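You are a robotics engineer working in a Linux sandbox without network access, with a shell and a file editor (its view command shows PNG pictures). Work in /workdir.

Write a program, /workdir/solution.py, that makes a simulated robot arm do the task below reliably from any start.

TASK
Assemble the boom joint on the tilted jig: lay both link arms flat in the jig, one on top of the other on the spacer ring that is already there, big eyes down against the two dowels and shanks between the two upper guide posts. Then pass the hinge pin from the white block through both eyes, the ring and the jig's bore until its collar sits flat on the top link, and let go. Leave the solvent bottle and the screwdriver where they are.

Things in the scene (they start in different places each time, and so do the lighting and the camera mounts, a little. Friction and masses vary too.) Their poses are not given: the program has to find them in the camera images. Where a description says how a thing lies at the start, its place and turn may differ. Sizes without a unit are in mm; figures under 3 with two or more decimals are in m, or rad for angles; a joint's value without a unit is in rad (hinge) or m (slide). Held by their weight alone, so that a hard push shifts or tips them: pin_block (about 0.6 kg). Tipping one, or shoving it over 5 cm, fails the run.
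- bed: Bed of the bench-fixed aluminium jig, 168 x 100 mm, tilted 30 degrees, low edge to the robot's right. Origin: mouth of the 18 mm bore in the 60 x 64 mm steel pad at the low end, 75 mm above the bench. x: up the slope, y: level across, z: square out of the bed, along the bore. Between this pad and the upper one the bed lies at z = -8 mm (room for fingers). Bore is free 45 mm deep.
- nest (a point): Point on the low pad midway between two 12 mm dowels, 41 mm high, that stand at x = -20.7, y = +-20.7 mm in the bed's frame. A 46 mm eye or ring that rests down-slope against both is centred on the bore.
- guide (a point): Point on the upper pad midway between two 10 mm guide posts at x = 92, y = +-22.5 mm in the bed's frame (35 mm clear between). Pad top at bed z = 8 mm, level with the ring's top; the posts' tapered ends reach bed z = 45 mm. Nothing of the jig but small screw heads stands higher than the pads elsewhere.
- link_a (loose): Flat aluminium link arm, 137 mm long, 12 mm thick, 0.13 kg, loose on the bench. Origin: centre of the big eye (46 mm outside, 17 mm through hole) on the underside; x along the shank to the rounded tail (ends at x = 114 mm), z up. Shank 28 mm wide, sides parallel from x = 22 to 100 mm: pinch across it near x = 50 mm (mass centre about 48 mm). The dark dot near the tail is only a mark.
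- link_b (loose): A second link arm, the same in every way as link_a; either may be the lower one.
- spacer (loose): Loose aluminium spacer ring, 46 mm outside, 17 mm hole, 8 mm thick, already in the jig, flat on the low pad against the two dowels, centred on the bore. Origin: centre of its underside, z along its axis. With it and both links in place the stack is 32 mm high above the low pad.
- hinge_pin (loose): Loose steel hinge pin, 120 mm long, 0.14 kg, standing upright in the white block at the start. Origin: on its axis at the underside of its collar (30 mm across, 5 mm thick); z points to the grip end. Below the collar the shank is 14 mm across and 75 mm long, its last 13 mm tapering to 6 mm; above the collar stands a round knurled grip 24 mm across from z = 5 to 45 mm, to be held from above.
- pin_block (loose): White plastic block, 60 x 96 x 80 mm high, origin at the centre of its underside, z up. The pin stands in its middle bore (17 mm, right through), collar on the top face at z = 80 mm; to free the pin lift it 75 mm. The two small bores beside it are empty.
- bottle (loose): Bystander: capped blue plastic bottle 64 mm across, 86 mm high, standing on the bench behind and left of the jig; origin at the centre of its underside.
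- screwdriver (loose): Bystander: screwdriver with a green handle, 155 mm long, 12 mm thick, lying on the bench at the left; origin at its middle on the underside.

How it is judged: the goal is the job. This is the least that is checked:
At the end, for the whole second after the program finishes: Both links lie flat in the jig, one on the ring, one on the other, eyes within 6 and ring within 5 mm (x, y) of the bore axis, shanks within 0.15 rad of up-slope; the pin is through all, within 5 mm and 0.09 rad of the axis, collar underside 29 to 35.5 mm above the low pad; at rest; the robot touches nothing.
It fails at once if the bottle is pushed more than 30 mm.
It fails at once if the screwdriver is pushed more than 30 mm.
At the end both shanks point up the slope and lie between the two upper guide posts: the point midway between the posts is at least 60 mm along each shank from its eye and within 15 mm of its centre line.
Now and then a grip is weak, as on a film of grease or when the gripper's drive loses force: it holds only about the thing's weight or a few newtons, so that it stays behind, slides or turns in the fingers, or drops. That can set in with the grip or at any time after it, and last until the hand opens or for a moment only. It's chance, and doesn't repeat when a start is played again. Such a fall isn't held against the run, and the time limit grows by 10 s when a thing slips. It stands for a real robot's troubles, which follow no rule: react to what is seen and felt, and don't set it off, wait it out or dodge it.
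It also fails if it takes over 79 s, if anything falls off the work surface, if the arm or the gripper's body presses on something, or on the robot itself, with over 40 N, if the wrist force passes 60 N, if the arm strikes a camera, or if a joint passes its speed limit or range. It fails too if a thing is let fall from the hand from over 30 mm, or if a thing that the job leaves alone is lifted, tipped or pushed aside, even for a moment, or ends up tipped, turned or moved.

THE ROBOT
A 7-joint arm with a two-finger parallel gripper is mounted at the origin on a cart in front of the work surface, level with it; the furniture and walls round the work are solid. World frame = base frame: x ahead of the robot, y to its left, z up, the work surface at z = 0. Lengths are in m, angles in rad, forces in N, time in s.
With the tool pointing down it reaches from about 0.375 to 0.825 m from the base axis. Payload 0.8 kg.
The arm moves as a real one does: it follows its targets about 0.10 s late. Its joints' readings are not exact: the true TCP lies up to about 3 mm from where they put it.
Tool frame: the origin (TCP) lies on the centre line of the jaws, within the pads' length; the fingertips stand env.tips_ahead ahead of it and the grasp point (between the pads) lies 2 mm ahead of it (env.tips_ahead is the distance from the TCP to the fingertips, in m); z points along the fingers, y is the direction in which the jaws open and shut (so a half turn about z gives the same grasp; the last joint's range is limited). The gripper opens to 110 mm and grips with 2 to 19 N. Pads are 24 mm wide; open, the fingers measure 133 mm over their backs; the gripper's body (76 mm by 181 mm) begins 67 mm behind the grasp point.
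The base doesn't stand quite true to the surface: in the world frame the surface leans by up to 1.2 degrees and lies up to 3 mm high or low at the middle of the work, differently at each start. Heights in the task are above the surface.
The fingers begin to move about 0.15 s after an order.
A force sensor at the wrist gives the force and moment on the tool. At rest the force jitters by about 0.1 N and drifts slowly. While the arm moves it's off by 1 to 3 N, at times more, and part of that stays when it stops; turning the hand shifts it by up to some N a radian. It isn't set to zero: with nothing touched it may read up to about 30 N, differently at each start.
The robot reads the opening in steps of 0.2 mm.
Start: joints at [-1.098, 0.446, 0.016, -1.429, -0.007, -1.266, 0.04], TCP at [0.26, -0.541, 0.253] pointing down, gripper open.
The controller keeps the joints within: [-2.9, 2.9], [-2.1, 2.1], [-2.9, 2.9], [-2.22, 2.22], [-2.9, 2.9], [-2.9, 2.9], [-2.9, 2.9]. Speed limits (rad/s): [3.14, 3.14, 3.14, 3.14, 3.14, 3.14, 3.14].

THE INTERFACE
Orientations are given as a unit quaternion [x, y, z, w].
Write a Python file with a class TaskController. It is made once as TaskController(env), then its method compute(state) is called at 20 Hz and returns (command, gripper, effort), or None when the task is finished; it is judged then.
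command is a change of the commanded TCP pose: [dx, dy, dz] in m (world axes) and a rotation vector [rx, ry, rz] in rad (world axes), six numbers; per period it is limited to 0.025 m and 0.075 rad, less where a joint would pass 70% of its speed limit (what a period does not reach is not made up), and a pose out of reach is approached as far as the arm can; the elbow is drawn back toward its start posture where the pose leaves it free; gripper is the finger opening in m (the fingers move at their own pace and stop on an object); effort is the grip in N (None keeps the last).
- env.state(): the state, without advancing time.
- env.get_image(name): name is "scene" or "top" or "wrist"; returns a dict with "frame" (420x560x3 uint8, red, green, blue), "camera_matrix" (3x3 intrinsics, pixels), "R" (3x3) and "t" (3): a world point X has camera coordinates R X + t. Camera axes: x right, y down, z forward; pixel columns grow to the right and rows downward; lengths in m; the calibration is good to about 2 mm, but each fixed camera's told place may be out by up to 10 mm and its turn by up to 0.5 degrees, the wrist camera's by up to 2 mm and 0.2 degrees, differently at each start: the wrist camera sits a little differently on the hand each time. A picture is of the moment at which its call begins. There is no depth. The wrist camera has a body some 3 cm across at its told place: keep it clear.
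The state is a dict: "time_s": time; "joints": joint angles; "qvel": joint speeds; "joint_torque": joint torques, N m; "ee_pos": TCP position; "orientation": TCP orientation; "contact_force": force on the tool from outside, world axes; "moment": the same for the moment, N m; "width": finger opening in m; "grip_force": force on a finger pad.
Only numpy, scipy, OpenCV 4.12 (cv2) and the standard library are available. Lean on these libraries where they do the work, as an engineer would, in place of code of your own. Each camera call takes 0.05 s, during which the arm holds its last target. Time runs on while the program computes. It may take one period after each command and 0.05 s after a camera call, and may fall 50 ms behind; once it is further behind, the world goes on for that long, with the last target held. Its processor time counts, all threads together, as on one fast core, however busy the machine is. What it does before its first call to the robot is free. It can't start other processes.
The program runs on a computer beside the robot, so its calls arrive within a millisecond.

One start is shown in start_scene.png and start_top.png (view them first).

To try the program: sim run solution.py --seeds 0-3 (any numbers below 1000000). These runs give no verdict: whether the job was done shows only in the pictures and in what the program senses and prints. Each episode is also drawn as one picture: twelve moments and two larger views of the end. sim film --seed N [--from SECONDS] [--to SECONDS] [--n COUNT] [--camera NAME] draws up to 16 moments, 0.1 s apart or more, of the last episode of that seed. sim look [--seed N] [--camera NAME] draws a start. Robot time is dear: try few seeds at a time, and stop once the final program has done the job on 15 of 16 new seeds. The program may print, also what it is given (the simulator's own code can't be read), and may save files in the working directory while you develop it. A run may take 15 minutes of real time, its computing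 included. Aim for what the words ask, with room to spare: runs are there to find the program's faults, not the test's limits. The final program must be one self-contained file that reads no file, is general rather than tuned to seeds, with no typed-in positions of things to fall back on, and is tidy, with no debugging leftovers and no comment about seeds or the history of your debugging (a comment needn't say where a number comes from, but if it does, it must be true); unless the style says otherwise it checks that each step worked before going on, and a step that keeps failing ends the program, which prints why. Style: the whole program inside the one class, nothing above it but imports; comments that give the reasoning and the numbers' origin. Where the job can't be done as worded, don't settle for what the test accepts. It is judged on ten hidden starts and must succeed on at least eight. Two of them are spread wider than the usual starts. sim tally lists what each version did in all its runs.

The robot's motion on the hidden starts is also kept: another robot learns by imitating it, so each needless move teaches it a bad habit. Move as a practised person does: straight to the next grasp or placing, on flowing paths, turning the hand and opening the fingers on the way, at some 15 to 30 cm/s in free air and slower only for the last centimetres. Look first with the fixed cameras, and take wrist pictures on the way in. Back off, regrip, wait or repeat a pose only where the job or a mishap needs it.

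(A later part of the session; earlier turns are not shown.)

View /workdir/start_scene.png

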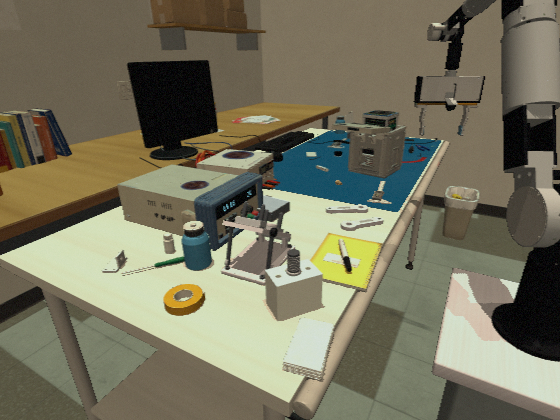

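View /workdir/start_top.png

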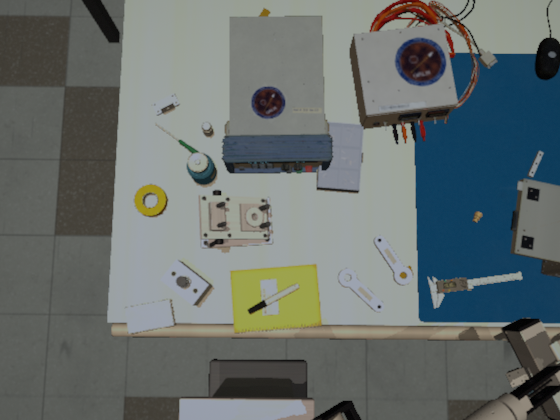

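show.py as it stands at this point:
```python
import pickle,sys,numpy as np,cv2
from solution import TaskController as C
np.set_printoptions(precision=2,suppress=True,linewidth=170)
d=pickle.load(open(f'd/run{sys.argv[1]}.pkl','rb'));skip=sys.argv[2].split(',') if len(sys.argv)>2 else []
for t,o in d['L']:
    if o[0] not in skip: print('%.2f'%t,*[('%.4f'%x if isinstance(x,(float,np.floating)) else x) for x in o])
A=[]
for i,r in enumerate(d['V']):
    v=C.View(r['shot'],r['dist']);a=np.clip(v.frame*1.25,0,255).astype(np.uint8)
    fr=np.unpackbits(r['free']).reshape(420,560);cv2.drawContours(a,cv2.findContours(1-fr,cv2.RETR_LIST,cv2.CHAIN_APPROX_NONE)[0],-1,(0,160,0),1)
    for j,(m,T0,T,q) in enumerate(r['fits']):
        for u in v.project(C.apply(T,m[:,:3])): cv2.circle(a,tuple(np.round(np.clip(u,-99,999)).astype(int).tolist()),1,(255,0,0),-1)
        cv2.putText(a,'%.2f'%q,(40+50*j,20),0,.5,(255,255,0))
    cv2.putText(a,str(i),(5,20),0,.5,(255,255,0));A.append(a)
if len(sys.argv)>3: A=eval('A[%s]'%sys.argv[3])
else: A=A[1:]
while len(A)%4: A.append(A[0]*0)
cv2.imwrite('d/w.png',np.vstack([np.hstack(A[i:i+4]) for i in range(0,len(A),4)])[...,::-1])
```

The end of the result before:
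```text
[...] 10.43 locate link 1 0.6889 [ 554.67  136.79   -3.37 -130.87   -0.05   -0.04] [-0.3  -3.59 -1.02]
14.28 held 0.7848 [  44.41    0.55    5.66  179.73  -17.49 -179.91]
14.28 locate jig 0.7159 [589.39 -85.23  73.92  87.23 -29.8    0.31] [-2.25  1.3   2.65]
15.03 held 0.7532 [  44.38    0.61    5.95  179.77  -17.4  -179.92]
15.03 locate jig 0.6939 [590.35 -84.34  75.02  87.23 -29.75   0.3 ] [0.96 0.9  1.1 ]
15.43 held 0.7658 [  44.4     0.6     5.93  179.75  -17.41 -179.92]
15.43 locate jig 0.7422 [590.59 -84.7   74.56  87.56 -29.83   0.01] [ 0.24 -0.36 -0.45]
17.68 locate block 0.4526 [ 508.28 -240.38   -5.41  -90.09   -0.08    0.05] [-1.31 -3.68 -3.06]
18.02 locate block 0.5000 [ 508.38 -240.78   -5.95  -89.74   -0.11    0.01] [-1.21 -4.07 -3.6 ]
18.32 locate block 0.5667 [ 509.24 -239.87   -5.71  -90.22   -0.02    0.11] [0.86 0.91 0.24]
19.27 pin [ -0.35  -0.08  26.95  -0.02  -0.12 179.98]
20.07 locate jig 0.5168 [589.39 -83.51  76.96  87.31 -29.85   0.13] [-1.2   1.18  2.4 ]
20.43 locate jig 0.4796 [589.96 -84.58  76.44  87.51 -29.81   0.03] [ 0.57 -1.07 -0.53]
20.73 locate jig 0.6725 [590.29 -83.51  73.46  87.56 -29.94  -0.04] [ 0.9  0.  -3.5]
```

```bash
cd /workdir; cat > tl.py <<'E'
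import pickle,sys,numpy as np
np.set_printoptions(precision=1,suppress=True,linewidth=170)
d=pickle.load(open(f'd/run{sys.argv[1]}.pkl','rb'));a,b=map(float,sys.argv[2:4])
for st,q,o in d['S']:
    if a<=st['time_s']<=b: print('%.2f'%st['time_s'],st['ee_pos']*1e3,(q[:3]-st['ee_pos'])*1e3,'F',st['contact_force'],'w %.1f g %.1f'%(st['width']*1e3,st['grip_force']))
E
python3 show.py 5 locate | head -30; python3 tl.py 7 3.3 5; python3 tl.py 6 17.5 19
for s in 1 2 3 4 8 9 10 11; do python3 - $s <<'E'
import pickle,sys,numpy as np
d=pickle.load(open(f'd/run{sys.argv[1]}.pkl','rb'));F=np.array([s[0]['contact_force'] for s in d['S']]);t=np.array([s[0]['time_s'] for s in d['S']])
from scipy.ndimage import median_filter
e=np.linalg.norm(F-median_filter(F,(41,1)),axis=1);print(sys.argv[1],[(round(float(t[i]),2),round(float(e[i]))) for i in range(1,len(e)-1) if e[i]>6 and e[i]>=max(e[i-1],e[i+1])])
E
done; python3 show.py 5 >/dev/null; cp d/w.png d/w5.png; python3 show.py 3 >/dev/null
```

View /workdir/pics/film_25_5.png

View /workdir/d/w.png

```text
0.00 grasp link 1 [ 0.54 -0.28  0.02  0.    0.   -1.93] 0.0500 room 0.0147
0.00 grasp link 2 [ 0.5   0.16  0.02 -0.    0.    0.27] 0.1100 room 0.0122
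0.00 grasp link 2 [ 0.5   0.16  0.02 -0.    0.    0.27] 0.1100 room 0.0122
0.00 grasp link 1 [ 0.54 -0.28  0.02  0.    0.    1.21] 0.0500 room 0.0147
0.00 grasp link 2 [ 0.5   0.16  0.02 -0.    0.    0.27] 0.1100 room 0.0122
0.00 route 0.0003 79 70 0.2567 [0.24 0.01]
4.31 arrive [-0.72 -0.59 -6.09] [0. 0. 0.]
4.36 arrive [ 0.06  0.37 -4.51] [ 1.3   0.15 -0.2 ]
4.41 arrive [ 0.25  0.58 -2.73] [ 1.02  0.23 -0.13]
4.46 arrive [-0.09  0.   -1.52] [ 0.82  0.66 -0.03]
4.51 arrive [ 0.27  0.16 -0.26] [ 0.03 -0.62  3.39]
4.56 grip 0.1097 10.1017 [ -2.07 -12.42  18.69]
3.31 [ 601.  -357.2   13.7] [ 0.1  0.2 -0.9] F [ 0.5 -5.9  3. ] w 50.0 g 1.1
3.36 [ 601.  -355.8   13.5] [ 0.1 -1.2 -0.7] F [-2.2 -0.9  7.1] w 46.9 g 3.0
3.41 [ 601.5 -354.    13.5] [-0.4 -2.9 -0.7] F [-3.  -0.   8.2] w 41.3 g 3.5
3.46 [ 602.1 -353.    13.4] [-0.9 -3.9 -0.6] F [-0.4 -1.2  6.3] w 34.6 g 2.9
3.51 [ 602.2 -352.4   13.4] [-1.  -4.6 -0.6] F [-0.2 -0.9  7.5] w 27.9 g 12.0
3.56 [ 602.2 -352.3   13.4] [-1.  -4.6 -0.6] F [ 0.1 -1.6  6.9] w 27.9 g 19.6
3.61 [ 602.1 -352.3   13.4] [-1.  -4.6  0.7] F [ 1.  -2.6  7.2] w 27.9 g 19.9
3.66 [ 602.1 -352.3   13.4] [-1.  -4.6  4.1] F [ 1.9 -3.2  4.5] w 27.9 g 19.9
3.71 [ 601.1 -352.8   13.5] [ 0.  -4.1  9. ] F [ 1.4 -5.6  1.4] w 27.9 g 10.4
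3.76 [ 598.5 -353.8   14.3] [ 2.7 -3.2 14.3] F [-0.7 -5.6 -0.6] w 27.9 g 7.6
3.81 [ 596.9 -354.7   17.9] [ 4.2 -1.9 17.5] F [-0.6 -5.2 -0.4] w 27.9 g 7.4
3.86 [ 596.9 -355.6   24.3] [ 4.2 -0.1 18.2] F [-0.9 -5.7  0.4] w 26.2 g 1.7
3.91 [ 597.7 -356.2   32.5] [ 3.3  2.1 16.7] F [-0.6 -6.8  1. ] w 12.1 g 0.0
17.54 [451.  234.4 111.1] [-0.4  0.1 -1.3] F [-2.7  8.7  1.1] w 46.9 g 0.0
17.59 [450.9 234.3 110.9] [-0.3  0.2 -1.2] F [-2.7  8.8  1.2] w 41.3 g 0.0
17.64 [450.7 234.2 110.8] [-0.1  0.3 -1. ] F [-3.   8.8  1.1] w 34.6 g 0.0
17.69 [450.7 234.2 110.7] [-0.1  0.3 -0.9] F [-2.3  9.   1.4] w 27.7 g 0.9
17.74 [450.9 234.1 110.7] [-0.3  0.4 -0.9] F [-1.4  9.1  2.8] w 23.6 g 19.0
17.79 [450.9 234.1 110.7] [-0.3  0.4 -0.9] F [-0.8  9.5  2.9] w 23.6 g 19.0
17.84 [450.8 234.  110.7] [-0.2  0.5  0.5] F [-0.4  9.7  2.9] w 23.6 g 19.0
17.89 [450.6 233.9 110.7] [0.  0.6 4.4] F [0.5 9.7 2.1] w 23.6 g 19.0
17.94 [449.  233.  110.9] [ 1.6  1.5 10.5] F [-0.8  8.6 -0.5] w 23.8 g 6.0
17.99 [447.4 232.  113.2] [ 3.2  2.5 16.4] F [-1.9  8.9 -0. ] w 23.8 g 3.3
18.04 [447.  231.8 119.1] [ 3.6  2.7 20.5] F [-1.1  8.7 -0. ] w 23.8 g 3.0
18.09 [447.2 232.  127.6] [ 3.4  2.5 23.4] F [-1.5  8.6  0.1] w 23.8 g 3.0
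18.14 [447.2 232.2 137.7] [ 3.4  2.3 25.9] F [-1.4  7.8  0.2] w 23.8 g 3.0
18.19 [447.2 232.3 149.2] [ 3.4  2.2 27.8] F [-2.8  7.5  1. ] w 17.7 g 0.0
18.24 [447.3 232.4 161.7] [ 3.7  1.2 29.4] F [-3.7  8.  -0.7] w 6.3 g 0.0
1 [(7.41, 7), (10.56, 10), (10.66, 14), (19.16, 7), (21.56, 15)]
2 [(3.36, 15), (3.56, 28), (14.06, 7), (14.36, 6), (21.96, 9)]
3 [(3.1, 14), (3.25, 11)]
4 [(3.93, 15), (4.03, 14), (9.13, 7), (11.68, 22), (11.83, 21), (14.58, 8)]
8 [(7.32, 11), (23.97, 10)]
9 [(21.99, 10)]
10 [(3.04, 10), (3.24, 21), (3.39, 13), (12.79, 18), (13.04, 10), (24.14, 8)]
11 [(2.58, 15), (7.62, 6), (23.57, 10)]
```

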